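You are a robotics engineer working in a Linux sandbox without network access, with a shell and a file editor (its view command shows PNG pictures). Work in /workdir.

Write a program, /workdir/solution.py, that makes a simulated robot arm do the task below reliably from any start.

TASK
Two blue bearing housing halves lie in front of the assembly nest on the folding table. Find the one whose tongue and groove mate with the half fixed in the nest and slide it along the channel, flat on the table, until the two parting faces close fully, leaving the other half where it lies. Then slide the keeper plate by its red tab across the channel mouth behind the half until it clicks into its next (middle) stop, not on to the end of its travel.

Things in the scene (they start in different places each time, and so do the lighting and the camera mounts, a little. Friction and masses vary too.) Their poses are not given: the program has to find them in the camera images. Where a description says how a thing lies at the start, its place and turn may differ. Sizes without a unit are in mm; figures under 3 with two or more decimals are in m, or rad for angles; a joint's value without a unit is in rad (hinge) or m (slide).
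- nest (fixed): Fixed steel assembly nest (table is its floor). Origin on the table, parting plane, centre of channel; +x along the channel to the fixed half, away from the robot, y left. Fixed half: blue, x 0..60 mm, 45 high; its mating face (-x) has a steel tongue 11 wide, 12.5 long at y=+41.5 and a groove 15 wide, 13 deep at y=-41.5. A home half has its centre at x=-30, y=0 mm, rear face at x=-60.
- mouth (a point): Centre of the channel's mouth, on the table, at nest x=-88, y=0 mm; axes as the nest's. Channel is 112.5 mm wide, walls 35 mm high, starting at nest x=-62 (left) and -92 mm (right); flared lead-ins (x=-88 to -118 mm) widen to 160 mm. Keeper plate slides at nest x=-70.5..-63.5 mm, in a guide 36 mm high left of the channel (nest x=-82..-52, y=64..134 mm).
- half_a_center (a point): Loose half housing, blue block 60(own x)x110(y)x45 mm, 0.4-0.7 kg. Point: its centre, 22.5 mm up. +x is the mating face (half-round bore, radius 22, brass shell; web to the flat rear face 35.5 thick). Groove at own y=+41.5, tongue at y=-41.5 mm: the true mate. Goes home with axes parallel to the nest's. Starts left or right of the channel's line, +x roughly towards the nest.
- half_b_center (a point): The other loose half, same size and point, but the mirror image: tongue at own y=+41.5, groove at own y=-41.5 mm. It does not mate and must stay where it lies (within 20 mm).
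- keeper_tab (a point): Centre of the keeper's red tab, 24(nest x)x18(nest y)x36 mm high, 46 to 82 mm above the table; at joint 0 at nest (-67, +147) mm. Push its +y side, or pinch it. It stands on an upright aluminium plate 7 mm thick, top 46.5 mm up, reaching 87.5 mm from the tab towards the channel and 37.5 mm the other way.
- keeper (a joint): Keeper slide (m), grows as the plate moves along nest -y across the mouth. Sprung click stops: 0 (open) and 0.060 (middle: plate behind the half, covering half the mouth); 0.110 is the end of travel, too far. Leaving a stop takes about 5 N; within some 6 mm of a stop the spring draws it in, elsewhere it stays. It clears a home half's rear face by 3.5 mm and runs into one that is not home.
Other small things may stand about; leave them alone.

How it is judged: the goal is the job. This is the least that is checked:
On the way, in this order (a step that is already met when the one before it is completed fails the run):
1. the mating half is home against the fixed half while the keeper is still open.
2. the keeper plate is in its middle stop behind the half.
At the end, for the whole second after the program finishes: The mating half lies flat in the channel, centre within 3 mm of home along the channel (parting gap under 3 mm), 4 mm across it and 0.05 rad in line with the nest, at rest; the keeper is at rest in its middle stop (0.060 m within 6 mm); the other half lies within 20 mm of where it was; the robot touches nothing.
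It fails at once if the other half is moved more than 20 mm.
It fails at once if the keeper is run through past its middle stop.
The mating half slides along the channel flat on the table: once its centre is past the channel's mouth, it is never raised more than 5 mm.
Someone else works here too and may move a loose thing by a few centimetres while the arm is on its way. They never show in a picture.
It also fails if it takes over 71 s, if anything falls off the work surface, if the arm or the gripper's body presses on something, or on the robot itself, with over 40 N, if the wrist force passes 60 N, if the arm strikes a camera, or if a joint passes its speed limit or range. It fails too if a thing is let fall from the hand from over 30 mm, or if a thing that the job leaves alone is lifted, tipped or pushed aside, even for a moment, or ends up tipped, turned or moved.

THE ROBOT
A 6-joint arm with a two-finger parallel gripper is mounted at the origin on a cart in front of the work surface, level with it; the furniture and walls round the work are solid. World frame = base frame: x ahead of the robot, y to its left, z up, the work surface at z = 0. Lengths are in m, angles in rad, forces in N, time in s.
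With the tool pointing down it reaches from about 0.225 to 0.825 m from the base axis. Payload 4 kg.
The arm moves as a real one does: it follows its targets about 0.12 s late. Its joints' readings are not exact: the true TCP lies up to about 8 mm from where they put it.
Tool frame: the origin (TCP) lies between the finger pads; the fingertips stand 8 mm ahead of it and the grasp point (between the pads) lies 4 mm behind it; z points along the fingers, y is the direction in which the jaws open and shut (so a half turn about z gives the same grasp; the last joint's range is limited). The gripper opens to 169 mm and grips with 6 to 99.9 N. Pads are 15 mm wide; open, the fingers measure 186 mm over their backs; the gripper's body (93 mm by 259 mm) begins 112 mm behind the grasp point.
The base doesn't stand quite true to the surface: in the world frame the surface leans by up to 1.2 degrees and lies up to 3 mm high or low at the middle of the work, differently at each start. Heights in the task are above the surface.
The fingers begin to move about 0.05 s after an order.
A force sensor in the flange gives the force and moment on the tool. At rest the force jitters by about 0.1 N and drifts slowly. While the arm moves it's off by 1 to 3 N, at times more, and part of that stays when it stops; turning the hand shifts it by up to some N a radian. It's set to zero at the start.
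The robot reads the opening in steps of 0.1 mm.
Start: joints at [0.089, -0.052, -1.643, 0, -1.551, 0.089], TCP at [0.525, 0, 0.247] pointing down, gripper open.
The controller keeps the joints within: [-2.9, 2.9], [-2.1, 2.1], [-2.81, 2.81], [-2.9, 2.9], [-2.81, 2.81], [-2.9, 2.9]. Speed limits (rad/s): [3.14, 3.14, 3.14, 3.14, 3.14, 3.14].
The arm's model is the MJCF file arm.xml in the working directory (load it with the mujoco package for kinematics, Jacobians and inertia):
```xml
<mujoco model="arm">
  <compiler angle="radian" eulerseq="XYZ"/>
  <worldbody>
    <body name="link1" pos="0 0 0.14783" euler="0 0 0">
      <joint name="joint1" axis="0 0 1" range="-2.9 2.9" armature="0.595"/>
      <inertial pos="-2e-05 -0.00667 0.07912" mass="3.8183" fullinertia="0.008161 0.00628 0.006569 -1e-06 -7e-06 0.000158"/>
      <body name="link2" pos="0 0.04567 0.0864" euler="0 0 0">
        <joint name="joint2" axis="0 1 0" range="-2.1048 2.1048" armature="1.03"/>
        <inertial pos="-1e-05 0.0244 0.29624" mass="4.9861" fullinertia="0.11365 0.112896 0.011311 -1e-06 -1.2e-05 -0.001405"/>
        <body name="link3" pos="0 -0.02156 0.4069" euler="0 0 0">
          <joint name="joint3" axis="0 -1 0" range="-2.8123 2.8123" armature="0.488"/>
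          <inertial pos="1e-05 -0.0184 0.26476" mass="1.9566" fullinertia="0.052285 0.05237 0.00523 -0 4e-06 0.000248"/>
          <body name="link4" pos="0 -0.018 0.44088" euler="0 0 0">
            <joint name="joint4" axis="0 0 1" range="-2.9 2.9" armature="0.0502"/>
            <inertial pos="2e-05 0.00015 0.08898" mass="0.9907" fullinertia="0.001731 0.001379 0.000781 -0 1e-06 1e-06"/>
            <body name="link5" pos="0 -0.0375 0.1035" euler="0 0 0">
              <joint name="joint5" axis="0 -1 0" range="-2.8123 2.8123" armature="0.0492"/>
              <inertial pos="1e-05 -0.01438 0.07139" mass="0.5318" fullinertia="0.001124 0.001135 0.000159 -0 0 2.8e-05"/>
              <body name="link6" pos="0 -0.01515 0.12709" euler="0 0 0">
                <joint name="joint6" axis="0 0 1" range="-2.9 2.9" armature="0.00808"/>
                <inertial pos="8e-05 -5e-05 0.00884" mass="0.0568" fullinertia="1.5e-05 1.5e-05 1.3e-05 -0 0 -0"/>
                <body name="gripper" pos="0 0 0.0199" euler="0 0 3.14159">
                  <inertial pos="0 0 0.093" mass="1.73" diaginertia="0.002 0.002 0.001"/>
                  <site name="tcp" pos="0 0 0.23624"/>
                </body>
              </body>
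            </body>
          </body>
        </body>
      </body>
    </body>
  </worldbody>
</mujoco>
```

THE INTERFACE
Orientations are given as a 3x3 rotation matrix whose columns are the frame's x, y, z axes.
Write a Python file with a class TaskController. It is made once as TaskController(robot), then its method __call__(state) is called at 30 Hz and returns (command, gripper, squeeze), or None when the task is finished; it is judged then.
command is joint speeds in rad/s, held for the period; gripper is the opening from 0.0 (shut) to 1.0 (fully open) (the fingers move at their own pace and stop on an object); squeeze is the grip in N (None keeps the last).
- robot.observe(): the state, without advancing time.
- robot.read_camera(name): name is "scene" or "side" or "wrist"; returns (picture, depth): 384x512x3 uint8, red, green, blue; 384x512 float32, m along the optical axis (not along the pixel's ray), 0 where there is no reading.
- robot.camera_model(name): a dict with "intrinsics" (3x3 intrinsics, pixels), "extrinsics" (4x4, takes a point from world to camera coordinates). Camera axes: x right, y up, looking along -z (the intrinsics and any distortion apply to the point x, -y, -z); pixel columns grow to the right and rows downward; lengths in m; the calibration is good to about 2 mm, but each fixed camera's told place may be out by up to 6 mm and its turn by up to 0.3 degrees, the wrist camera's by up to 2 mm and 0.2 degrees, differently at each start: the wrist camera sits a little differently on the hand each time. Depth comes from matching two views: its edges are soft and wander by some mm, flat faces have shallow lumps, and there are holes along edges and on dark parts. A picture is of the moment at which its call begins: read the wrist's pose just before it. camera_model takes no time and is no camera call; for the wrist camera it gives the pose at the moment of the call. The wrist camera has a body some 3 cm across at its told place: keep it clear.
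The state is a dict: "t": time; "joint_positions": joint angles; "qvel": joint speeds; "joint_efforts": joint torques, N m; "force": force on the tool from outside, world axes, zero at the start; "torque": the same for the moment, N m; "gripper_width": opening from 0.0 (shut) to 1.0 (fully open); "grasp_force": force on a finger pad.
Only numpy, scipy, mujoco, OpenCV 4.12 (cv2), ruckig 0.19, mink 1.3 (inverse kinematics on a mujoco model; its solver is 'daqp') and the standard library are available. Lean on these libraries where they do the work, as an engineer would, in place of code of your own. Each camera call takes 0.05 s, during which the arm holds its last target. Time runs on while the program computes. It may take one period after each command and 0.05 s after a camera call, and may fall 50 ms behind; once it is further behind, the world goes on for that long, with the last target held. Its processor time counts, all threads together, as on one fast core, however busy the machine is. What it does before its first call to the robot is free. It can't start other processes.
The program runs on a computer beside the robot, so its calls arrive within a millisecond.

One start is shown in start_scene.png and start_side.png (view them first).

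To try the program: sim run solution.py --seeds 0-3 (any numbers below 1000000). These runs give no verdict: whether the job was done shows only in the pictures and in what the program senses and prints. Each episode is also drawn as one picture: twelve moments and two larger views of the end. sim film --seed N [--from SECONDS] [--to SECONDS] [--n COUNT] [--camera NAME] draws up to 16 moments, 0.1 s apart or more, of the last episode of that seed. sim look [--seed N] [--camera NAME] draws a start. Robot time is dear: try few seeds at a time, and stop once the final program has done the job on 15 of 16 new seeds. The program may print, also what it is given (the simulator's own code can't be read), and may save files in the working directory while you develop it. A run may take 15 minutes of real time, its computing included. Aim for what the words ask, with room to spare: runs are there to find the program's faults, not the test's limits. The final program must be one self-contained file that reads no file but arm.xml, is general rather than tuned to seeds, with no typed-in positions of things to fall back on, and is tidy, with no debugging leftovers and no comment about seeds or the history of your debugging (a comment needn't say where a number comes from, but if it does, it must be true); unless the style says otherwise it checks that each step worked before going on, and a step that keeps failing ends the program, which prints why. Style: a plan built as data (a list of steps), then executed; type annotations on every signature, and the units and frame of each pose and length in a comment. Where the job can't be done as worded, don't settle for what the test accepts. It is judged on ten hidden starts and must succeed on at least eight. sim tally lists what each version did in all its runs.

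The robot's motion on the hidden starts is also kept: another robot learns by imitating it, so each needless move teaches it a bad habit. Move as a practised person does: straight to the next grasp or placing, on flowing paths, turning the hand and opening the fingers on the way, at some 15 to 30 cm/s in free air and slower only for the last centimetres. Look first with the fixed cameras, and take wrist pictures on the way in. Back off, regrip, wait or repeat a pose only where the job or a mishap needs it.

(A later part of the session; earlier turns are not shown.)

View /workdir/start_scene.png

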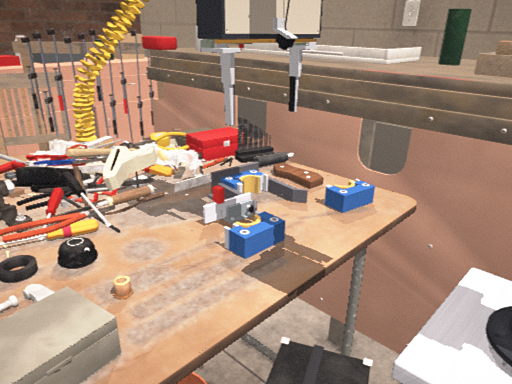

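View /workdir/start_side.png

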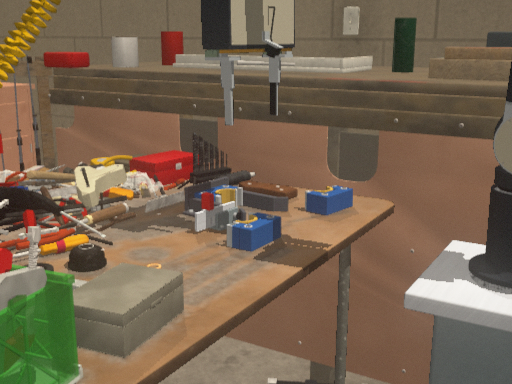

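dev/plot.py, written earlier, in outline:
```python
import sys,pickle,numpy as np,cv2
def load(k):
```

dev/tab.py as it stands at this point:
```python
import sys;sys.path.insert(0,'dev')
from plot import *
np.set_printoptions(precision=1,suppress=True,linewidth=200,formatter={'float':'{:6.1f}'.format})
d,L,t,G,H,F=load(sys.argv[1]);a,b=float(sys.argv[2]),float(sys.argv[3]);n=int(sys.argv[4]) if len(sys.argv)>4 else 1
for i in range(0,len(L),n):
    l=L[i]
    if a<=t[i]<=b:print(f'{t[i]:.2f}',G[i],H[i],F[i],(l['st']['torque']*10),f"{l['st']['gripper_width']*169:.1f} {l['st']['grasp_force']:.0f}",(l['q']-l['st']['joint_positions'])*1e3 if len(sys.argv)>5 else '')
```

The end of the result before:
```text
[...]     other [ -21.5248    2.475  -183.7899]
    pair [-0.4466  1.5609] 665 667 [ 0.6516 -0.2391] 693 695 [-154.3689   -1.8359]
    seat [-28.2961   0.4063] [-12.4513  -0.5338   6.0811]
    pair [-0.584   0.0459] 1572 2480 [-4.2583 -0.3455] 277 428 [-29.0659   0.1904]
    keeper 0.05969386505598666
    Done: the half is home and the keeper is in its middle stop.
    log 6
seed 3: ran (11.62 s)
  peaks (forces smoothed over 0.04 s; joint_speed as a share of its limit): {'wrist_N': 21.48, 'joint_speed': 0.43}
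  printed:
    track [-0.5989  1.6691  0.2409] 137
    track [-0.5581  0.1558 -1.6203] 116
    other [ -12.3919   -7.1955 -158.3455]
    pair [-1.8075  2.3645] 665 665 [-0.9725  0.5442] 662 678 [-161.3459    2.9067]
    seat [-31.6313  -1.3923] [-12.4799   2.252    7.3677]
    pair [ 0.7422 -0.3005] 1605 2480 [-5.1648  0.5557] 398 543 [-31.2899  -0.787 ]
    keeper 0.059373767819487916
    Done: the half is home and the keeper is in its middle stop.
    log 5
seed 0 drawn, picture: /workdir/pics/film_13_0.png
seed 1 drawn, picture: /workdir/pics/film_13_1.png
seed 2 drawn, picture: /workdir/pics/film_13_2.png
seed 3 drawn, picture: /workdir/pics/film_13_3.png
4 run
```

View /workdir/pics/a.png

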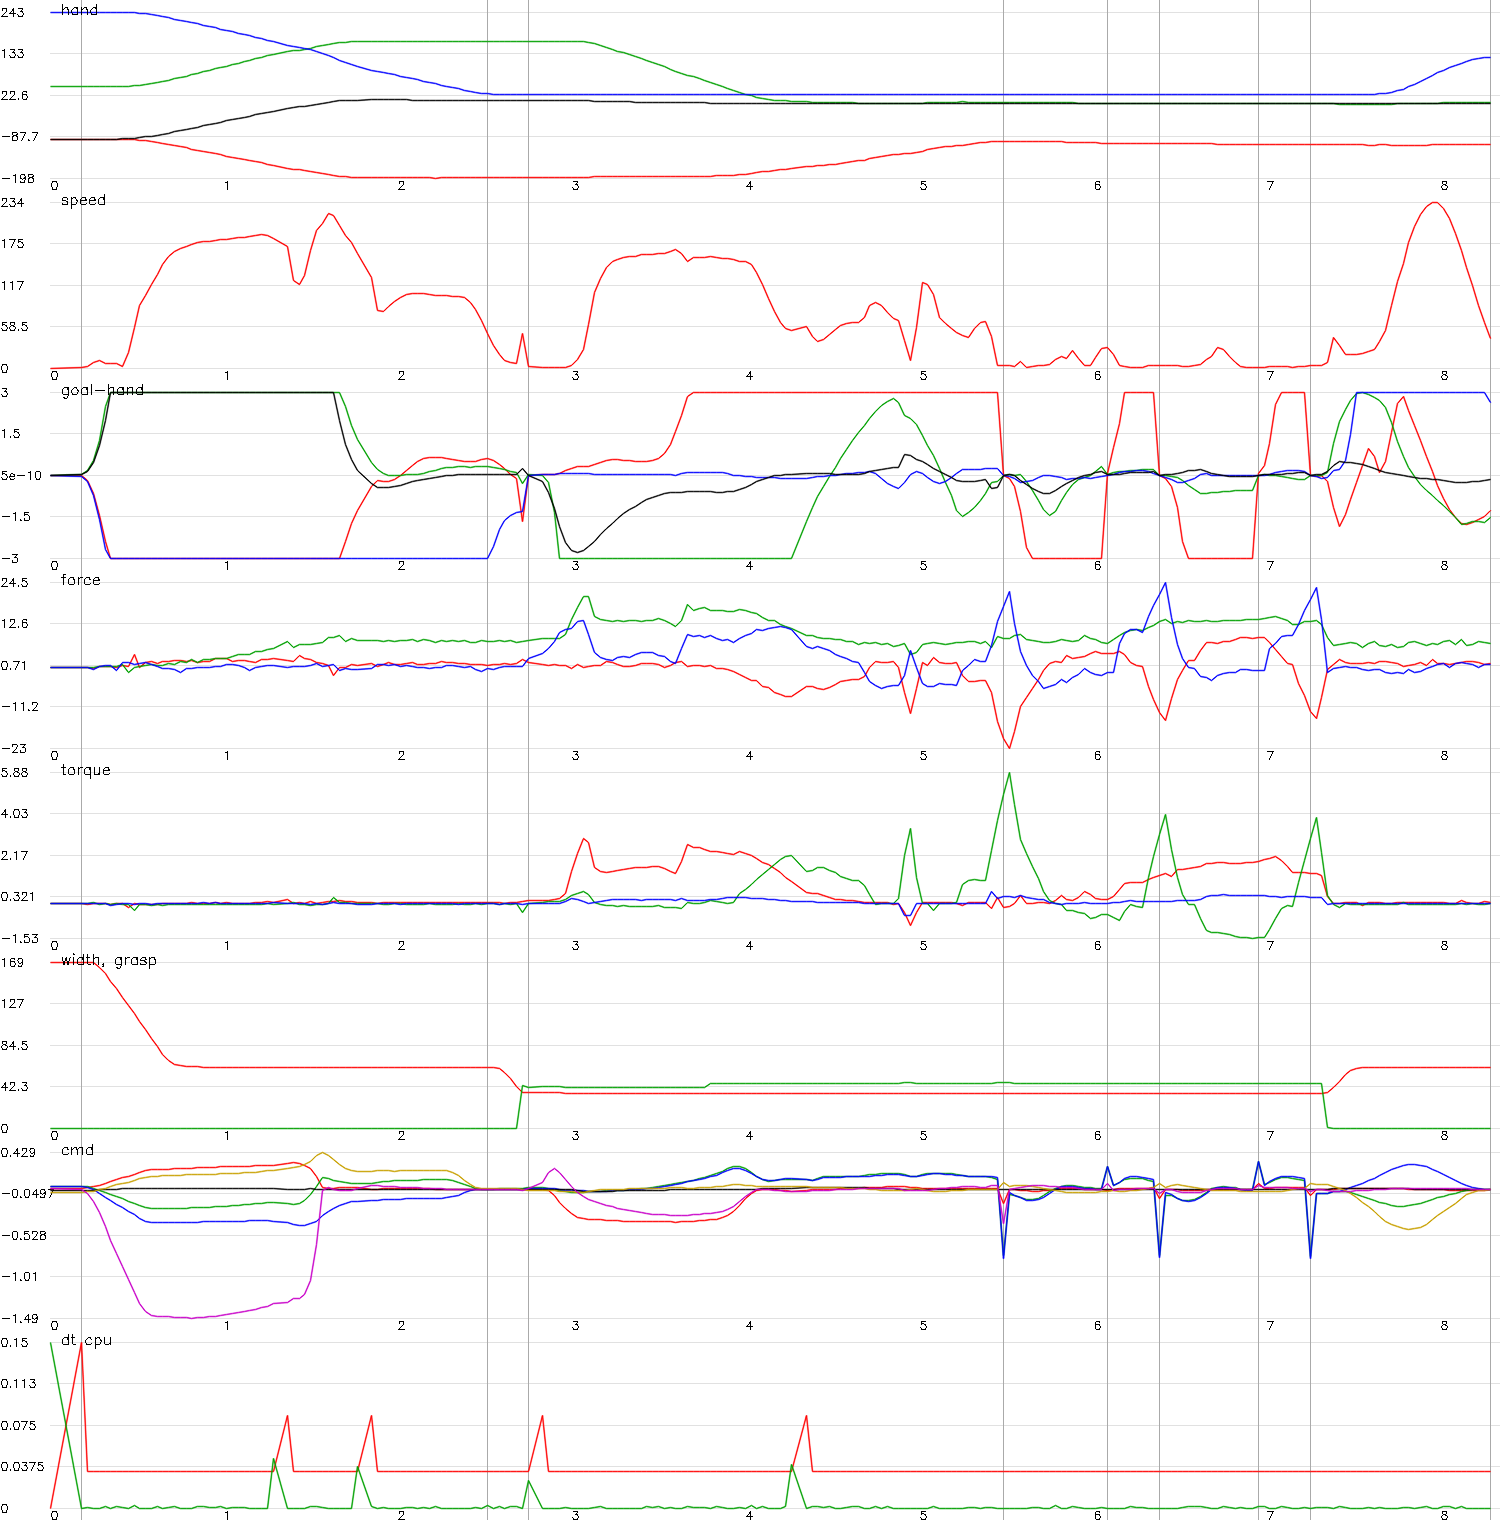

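```bash
cd /workdir; cat > dev/id2.py <<'E'
import sys;sys.path.insert(0,'dev')
from plot import *
import mujoco
np.set_printoptions(precision=2,suppress=True,linewidth=200)
m=mujoco.MjModel.from_xml_path('arm.xml');dd=mujoco.MjData(m)
for r in map(int,sys.argv[1:]):
  d,L,t,G,H,F=load(r)
  Q=np.array([l['q'] for l in L]);M=np.array([l['st']['joint_positions'] for l in L]);V=np.array([l['st']['qvel'] for l in L])
  ts=np.c_[t[1:]-1/30,t[1:]-1e-6].ravel();Qs=np.stack([np.vstack([Q[:1],Q[:-2]]),Q[:-1]],1).reshape(-1,6)
  TAU=[];i0=np.searchsorted(t,2.4);F0=L[i0]['st']['force'];T0=L[i0]['st']['torque']
  for l in L:
    dd.qpos[:]=l['st']['joint_positions'];mujoco.mj_forward(m,dd);jp=np.zeros((3,6));jr=jp.copy()
    mujoco.mj_jac(m,dd,jp,jr,dd.body('gripper').xpos,m.body('gripper').id);TAU.append(jp.T@(l['st']['force']-F0)+jr.T@(l['st']['torque']-T0))
  TAU=np.array(TAU);print('run',r)
  for j in range(6):
    due=np.mean([np.interp(t-l,ts,Qs[:,j]) for l in (.075,.115,.16)],0);e=(due-M[:,j])*1e3
    k=(abs(V[:,j])>.012)&(t>2.0)
    A=np.c_[np.sign(V[:,j]),V[:,j],-TAU[:,j],np.ones(len(t))][k];w=np.linalg.lstsq(A,e[k],rcond=None)[0]
    print(j,'fric mrad, lag ms, mrad/Nm, off',w,'res',np.std(A@w-e[k]).round(2),k.sum())
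E
python dev/id2.py 2 3 4 5 6; python dev/tab.py 3 3.9 5.5 2 q
```

```text
run 2
0 fric mrad, lag ms, mrad/Nm, off [0.44 5.32 0.41 2.02] res 1.84 363
1 fric mrad, lag ms, mrad/Nm, off [ 0.46 -3.24  0.09  2.23] res 0.83 343
2 fric mrad, lag ms, mrad/Nm, off [ 0.37 -1.78  0.02 -0.18] res 1.21 385
3 fric mrad, lag ms, mrad/Nm, off [2.54 3.48 2.38 4.61] res 2.12 200
4 fric mrad, lag ms, mrad/Nm, off [  1.45 -11.44   1.41   1.53] res 2.25 303
5 fric mrad, lag ms, mrad/Nm, off [  1.03 -20.23  10.07  -0.49] res 1.76 388
run 3
0 fric mrad, lag ms, mrad/Nm, off [ 1.47 -0.42  0.48  0.49] res 1.85 80
1 fric mrad, lag ms, mrad/Nm, off [ 0.5  -9.39  0.53  2.51] res 1.9 153
2 fric mrad, lag ms, mrad/Nm, off [ 1.49 -5.63  0.35  0.57] res 2.34 150
3 fric mrad, lag ms, mrad/Nm, off [ 1.03 28.1   1.81  3.34] res 0.77 44
4 fric mrad, lag ms, mrad/Nm, off [  2.83 -12.85   2.25  -1.03] res 2.73 135
5 fric mrad, lag ms, mrad/Nm, off [  1.24 -11.37  12.27  -0.29] res 2.16 107
run 4
0 fric mrad, lag ms, mrad/Nm, off [0.92 0.13 0.45 2.44] res 1.49 160
1 fric mrad, lag ms, mrad/Nm, off [  1.35 -11.44   0.28   2.37] res 1.15 201
2 fric mrad, lag ms, mrad/Nm, off [ 1.61 -5.91 -0.11 -0.53] res 1.41 198
3 fric mrad, lag ms, mrad/Nm, off [2.58 3.84 2.28 5.18] res 1.71 60
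4 fric mrad, lag ms, mrad/Nm, off [  2.43 -18.32   1.64   1.68] res 1.46 155
5 fric mrad, lag ms, mrad/Nm, off [  0.89 -16.37  21.6   -0.94] res 1.96 168
run 5
0 fric mrad, lag ms, mrad/Nm, off [ 1.1   3.93  0.13 -1.83] res 2.3 120
1 fric mrad, lag ms, mrad/Nm, off [  1.66 -14.65   0.09   0.12] res 0.85 195
2 fric mrad, lag ms, mrad/Nm, off [ 1.9  -5.61 -0.08 -2.34] res 1.92 187
3 fric mrad, lag ms, mrad/Nm, off [ 1.32 16.16  1.83  4.48] res 1.79 52
4 fric mrad, lag ms, mrad/Nm, off [  3.18 -18.74   2.03   1.94] res 1.97 158
5 fric mrad, lag ms, mrad/Nm, off [ 1.41 -9.43  1.36 -0.42] res 1.82 141
run 6
0 fric mrad, lag ms, mrad/Nm, off [ 1.24 -3.31  0.33  0.74] res 1.76 151
1 fric mrad, lag ms, mrad/Nm, off [  0.75 -10.03   0.11  -0.02] res 0.74 165
2 fric mrad, lag ms, mrad/Nm, off [ 1.44 -0.53 -0.33 -0.88] res 1.63 166
3 fric mrad, lag ms, mrad/Nm, off [ 1.1  23.33  1.96  3.27] res 1.62 55
4 fric mrad, lag ms, mrad/Nm, off [  2.48 -18.79   1.62   1.44] res 2.06 150
5 fric mrad, lag ms, mrad/Nm, off [ 1.15 -6.43 20.71 -2.72] res 1.88 145
3.90 [-181.4   13.5   23.3    0.3] [-191.1   39.5   23.2    0.9] [  -0.6   16.0    8.0] [  22.2    0.1    2.6] 35.5 46 [ -54.0   30.7   25.9   -4.8    3.3  -35.5]
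3.97 [-175.7    6.2   23.3    0.1] [-189.4   29.5   23.3    0.6] [  -2.0   16.5    8.4] [  23.1    4.5    2.7] 35.5 46 [ -45.8   37.2   32.1   -5.1    8.0  -28.5]
4.03 [-170.2    3.1   23.3    0.0] [-186.0   20.3   23.3    0.4] [  -3.6   15.8    9.8] [  21.4    8.6    2.5] 35.5 46 [ -30.6   37.0   32.9   -4.4   10.6  -16.7]
4.10 [-166.0    2.5   23.3    0.0] [-181.7   13.1   23.3    0.2] [  -5.3   14.2   10.5] [  18.6   12.9    2.2] 35.5 46 [ -16.4   30.2   27.8   -2.9   12.1   -6.4]
4.17 [-162.4    2.5   23.3    0.0] [-177.5    8.9   23.4    0.0] [  -7.1   13.4   11.5] [  15.6   17.7    2.0] 35.5 46 [  -8.6   23.3   22.6   -1.3   13.5   -1.5]
4.23 [-158.4    2.5   23.3    0.0] [-174.2    6.7   23.4   -0.0] [  -8.2   11.6   11.4] [  11.9   21.1    1.5] 35.5 46 [  -6.3   20.9   21.4    0.3   15.2   -0.8]
4.35 [-154.7    2.5   23.3    0.0] [-168.1    4.2   23.4   -0.0] [  -5.4    9.2    6.0] [   4.8   14.5    0.9] 35.5 46 [  -4.5   15.6   17.3    2.8   12.2   -0.6]
4.42 [-151.5    2.6   23.3    0.0] [-165.5    3.4   23.3   -0.0] [  -5.9    8.6    5.9] [   4.3   16.0    0.7] 35.5 46 [  -3.7   17.7   19.6    4.0   11.6   -0.7]
4.48 [-147.5    2.6   23.3    0.0] [-162.7    2.7   23.3   -0.0] [  -5.7    8.2    4.7] [   2.9   14.8    0.5] 35.5 46 [  -2.9   20.9   23.0    5.1   11.5   -0.3]
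4.55 [-143.5    2.6   23.3    0.0] [-159.0    2.0   23.2   -0.0] [  -4.1    8.0    3.1] [   1.8   12.3    0.4] 35.5 46 [  -2.0   22.7   24.9    6.2   10.0    0.2]
4.62 [-139.5    2.6   23.3    0.0] [-154.8    1.4   23.2   -0.0] [  -3.4    7.3    1.7] [   1.6   10.4    0.5] 35.5 46 [  -0.9   23.6   26.0    7.3    8.2    0.9]
4.68 [-135.5    2.6   23.3    0.0] [-150.4    0.8   23.2   -0.1] [  -2.5    7.2   -1.4] [   0.7    8.0    0.2] 35.5 46 [   0.6   24.2   26.6    7.8    6.2    1.3]
4.75 [-131.5    2.6   23.3    0.0] [-144.3    0.3   23.2   -0.2] [   1.7    7.0   -5.3] [   0.6   -0.3    0.3] 35.5 45 [   3.0   25.2   26.6    6.8    0.8    1.8]
4.82 [-127.5    2.6   23.3    0.0] [-138.8   -0.1   23.6   -0.2] [   1.5    6.9   -5.6] [   0.5   -0.1    0.1] 35.5 45 [   5.3   26.6   26.5    5.9   -2.8    2.5]
4.88 [-123.5    2.6   23.3    0.0] [-134.2   -0.0   23.7   -0.3] [  -0.1    6.3   -5.2] [   0.1    2.3   -0.0] 35.5 46 [   6.8   27.5   26.2    5.3   -3.7    2.0]
4.95 [-119.5    2.6   23.3    0.0] [-132.8    0.6   23.2   -0.7] [ -13.1    3.7    4.9] [  -9.8   33.6   -5.3] 35.5 47 [   7.3   26.4   26.1    4.8    2.8   -7.5]
5.02 [-115.5    2.6   23.3    0.0] [-126.9    1.2   23.2   -0.5] [   1.4    6.7   -4.7] [   0.6    0.1   -0.1] 35.5 45 [   6.5   25.2   24.5    4.1   -0.0   -6.3]
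5.08 [-111.5    2.6   23.3    0.0] [-119.6    1.9   23.5   -0.2] [   2.9    7.2   -5.4] [   0.5   -3.0    0.1] 35.5 45 [   4.7   26.4   24.3    3.7   -7.4   -5.0]
5.15 [-107.5    2.6   23.3    0.0] [-115.2    2.9   23.5   -0.0] [   1.3    6.7   -4.8] [   0.6    0.2    0.2] 35.5 45 [   2.8   27.6   24.9    3.5   -8.2   -2.9]
5.22 [-103.5    2.6   23.3    0.0] [-111.9    3.9   23.2    0.2] [   1.3    7.0   -5.0] [   0.1    0.6    0.0] 35.5 45 [   1.0   27.4   24.6    3.4   -5.7   -0.7]
5.28 [ -99.5    2.6   23.3    0.0] [-108.9    4.0   23.0    0.2] [  -4.0    7.3    0.7] [   0.4   10.6    0.2] 35.5 46 [   1.1   26.1   23.4    3.2   -1.7    1.2]
5.35 [ -95.5    2.6   23.3    0.0] [-104.9    3.5   23.0    0.2] [  -3.8    6.9    1.6] [   0.5   10.5   -0.1] 35.5 46 [   2.1   24.8   22.0    3.0   -0.4    2.9]
5.42 [ -91.5    2.6   23.3    0.0] [-101.3    2.9   23.0    0.5] [  -7.2    5.6    6.4] [  -2.2   23.8    5.3] 35.5 45 [   3.3   23.8   21.2    3.1    1.1   10.4]
5.48 [-101.1    2.9   23.1    0.4] [-101.1    2.9   23.1    0.4] [ -20.2    8.2   17.4] [  -1.6   48.6    3.1] 35.5 46 [  -1.8   -6.7  -10.5    2.7   13.5   -2.4]
```

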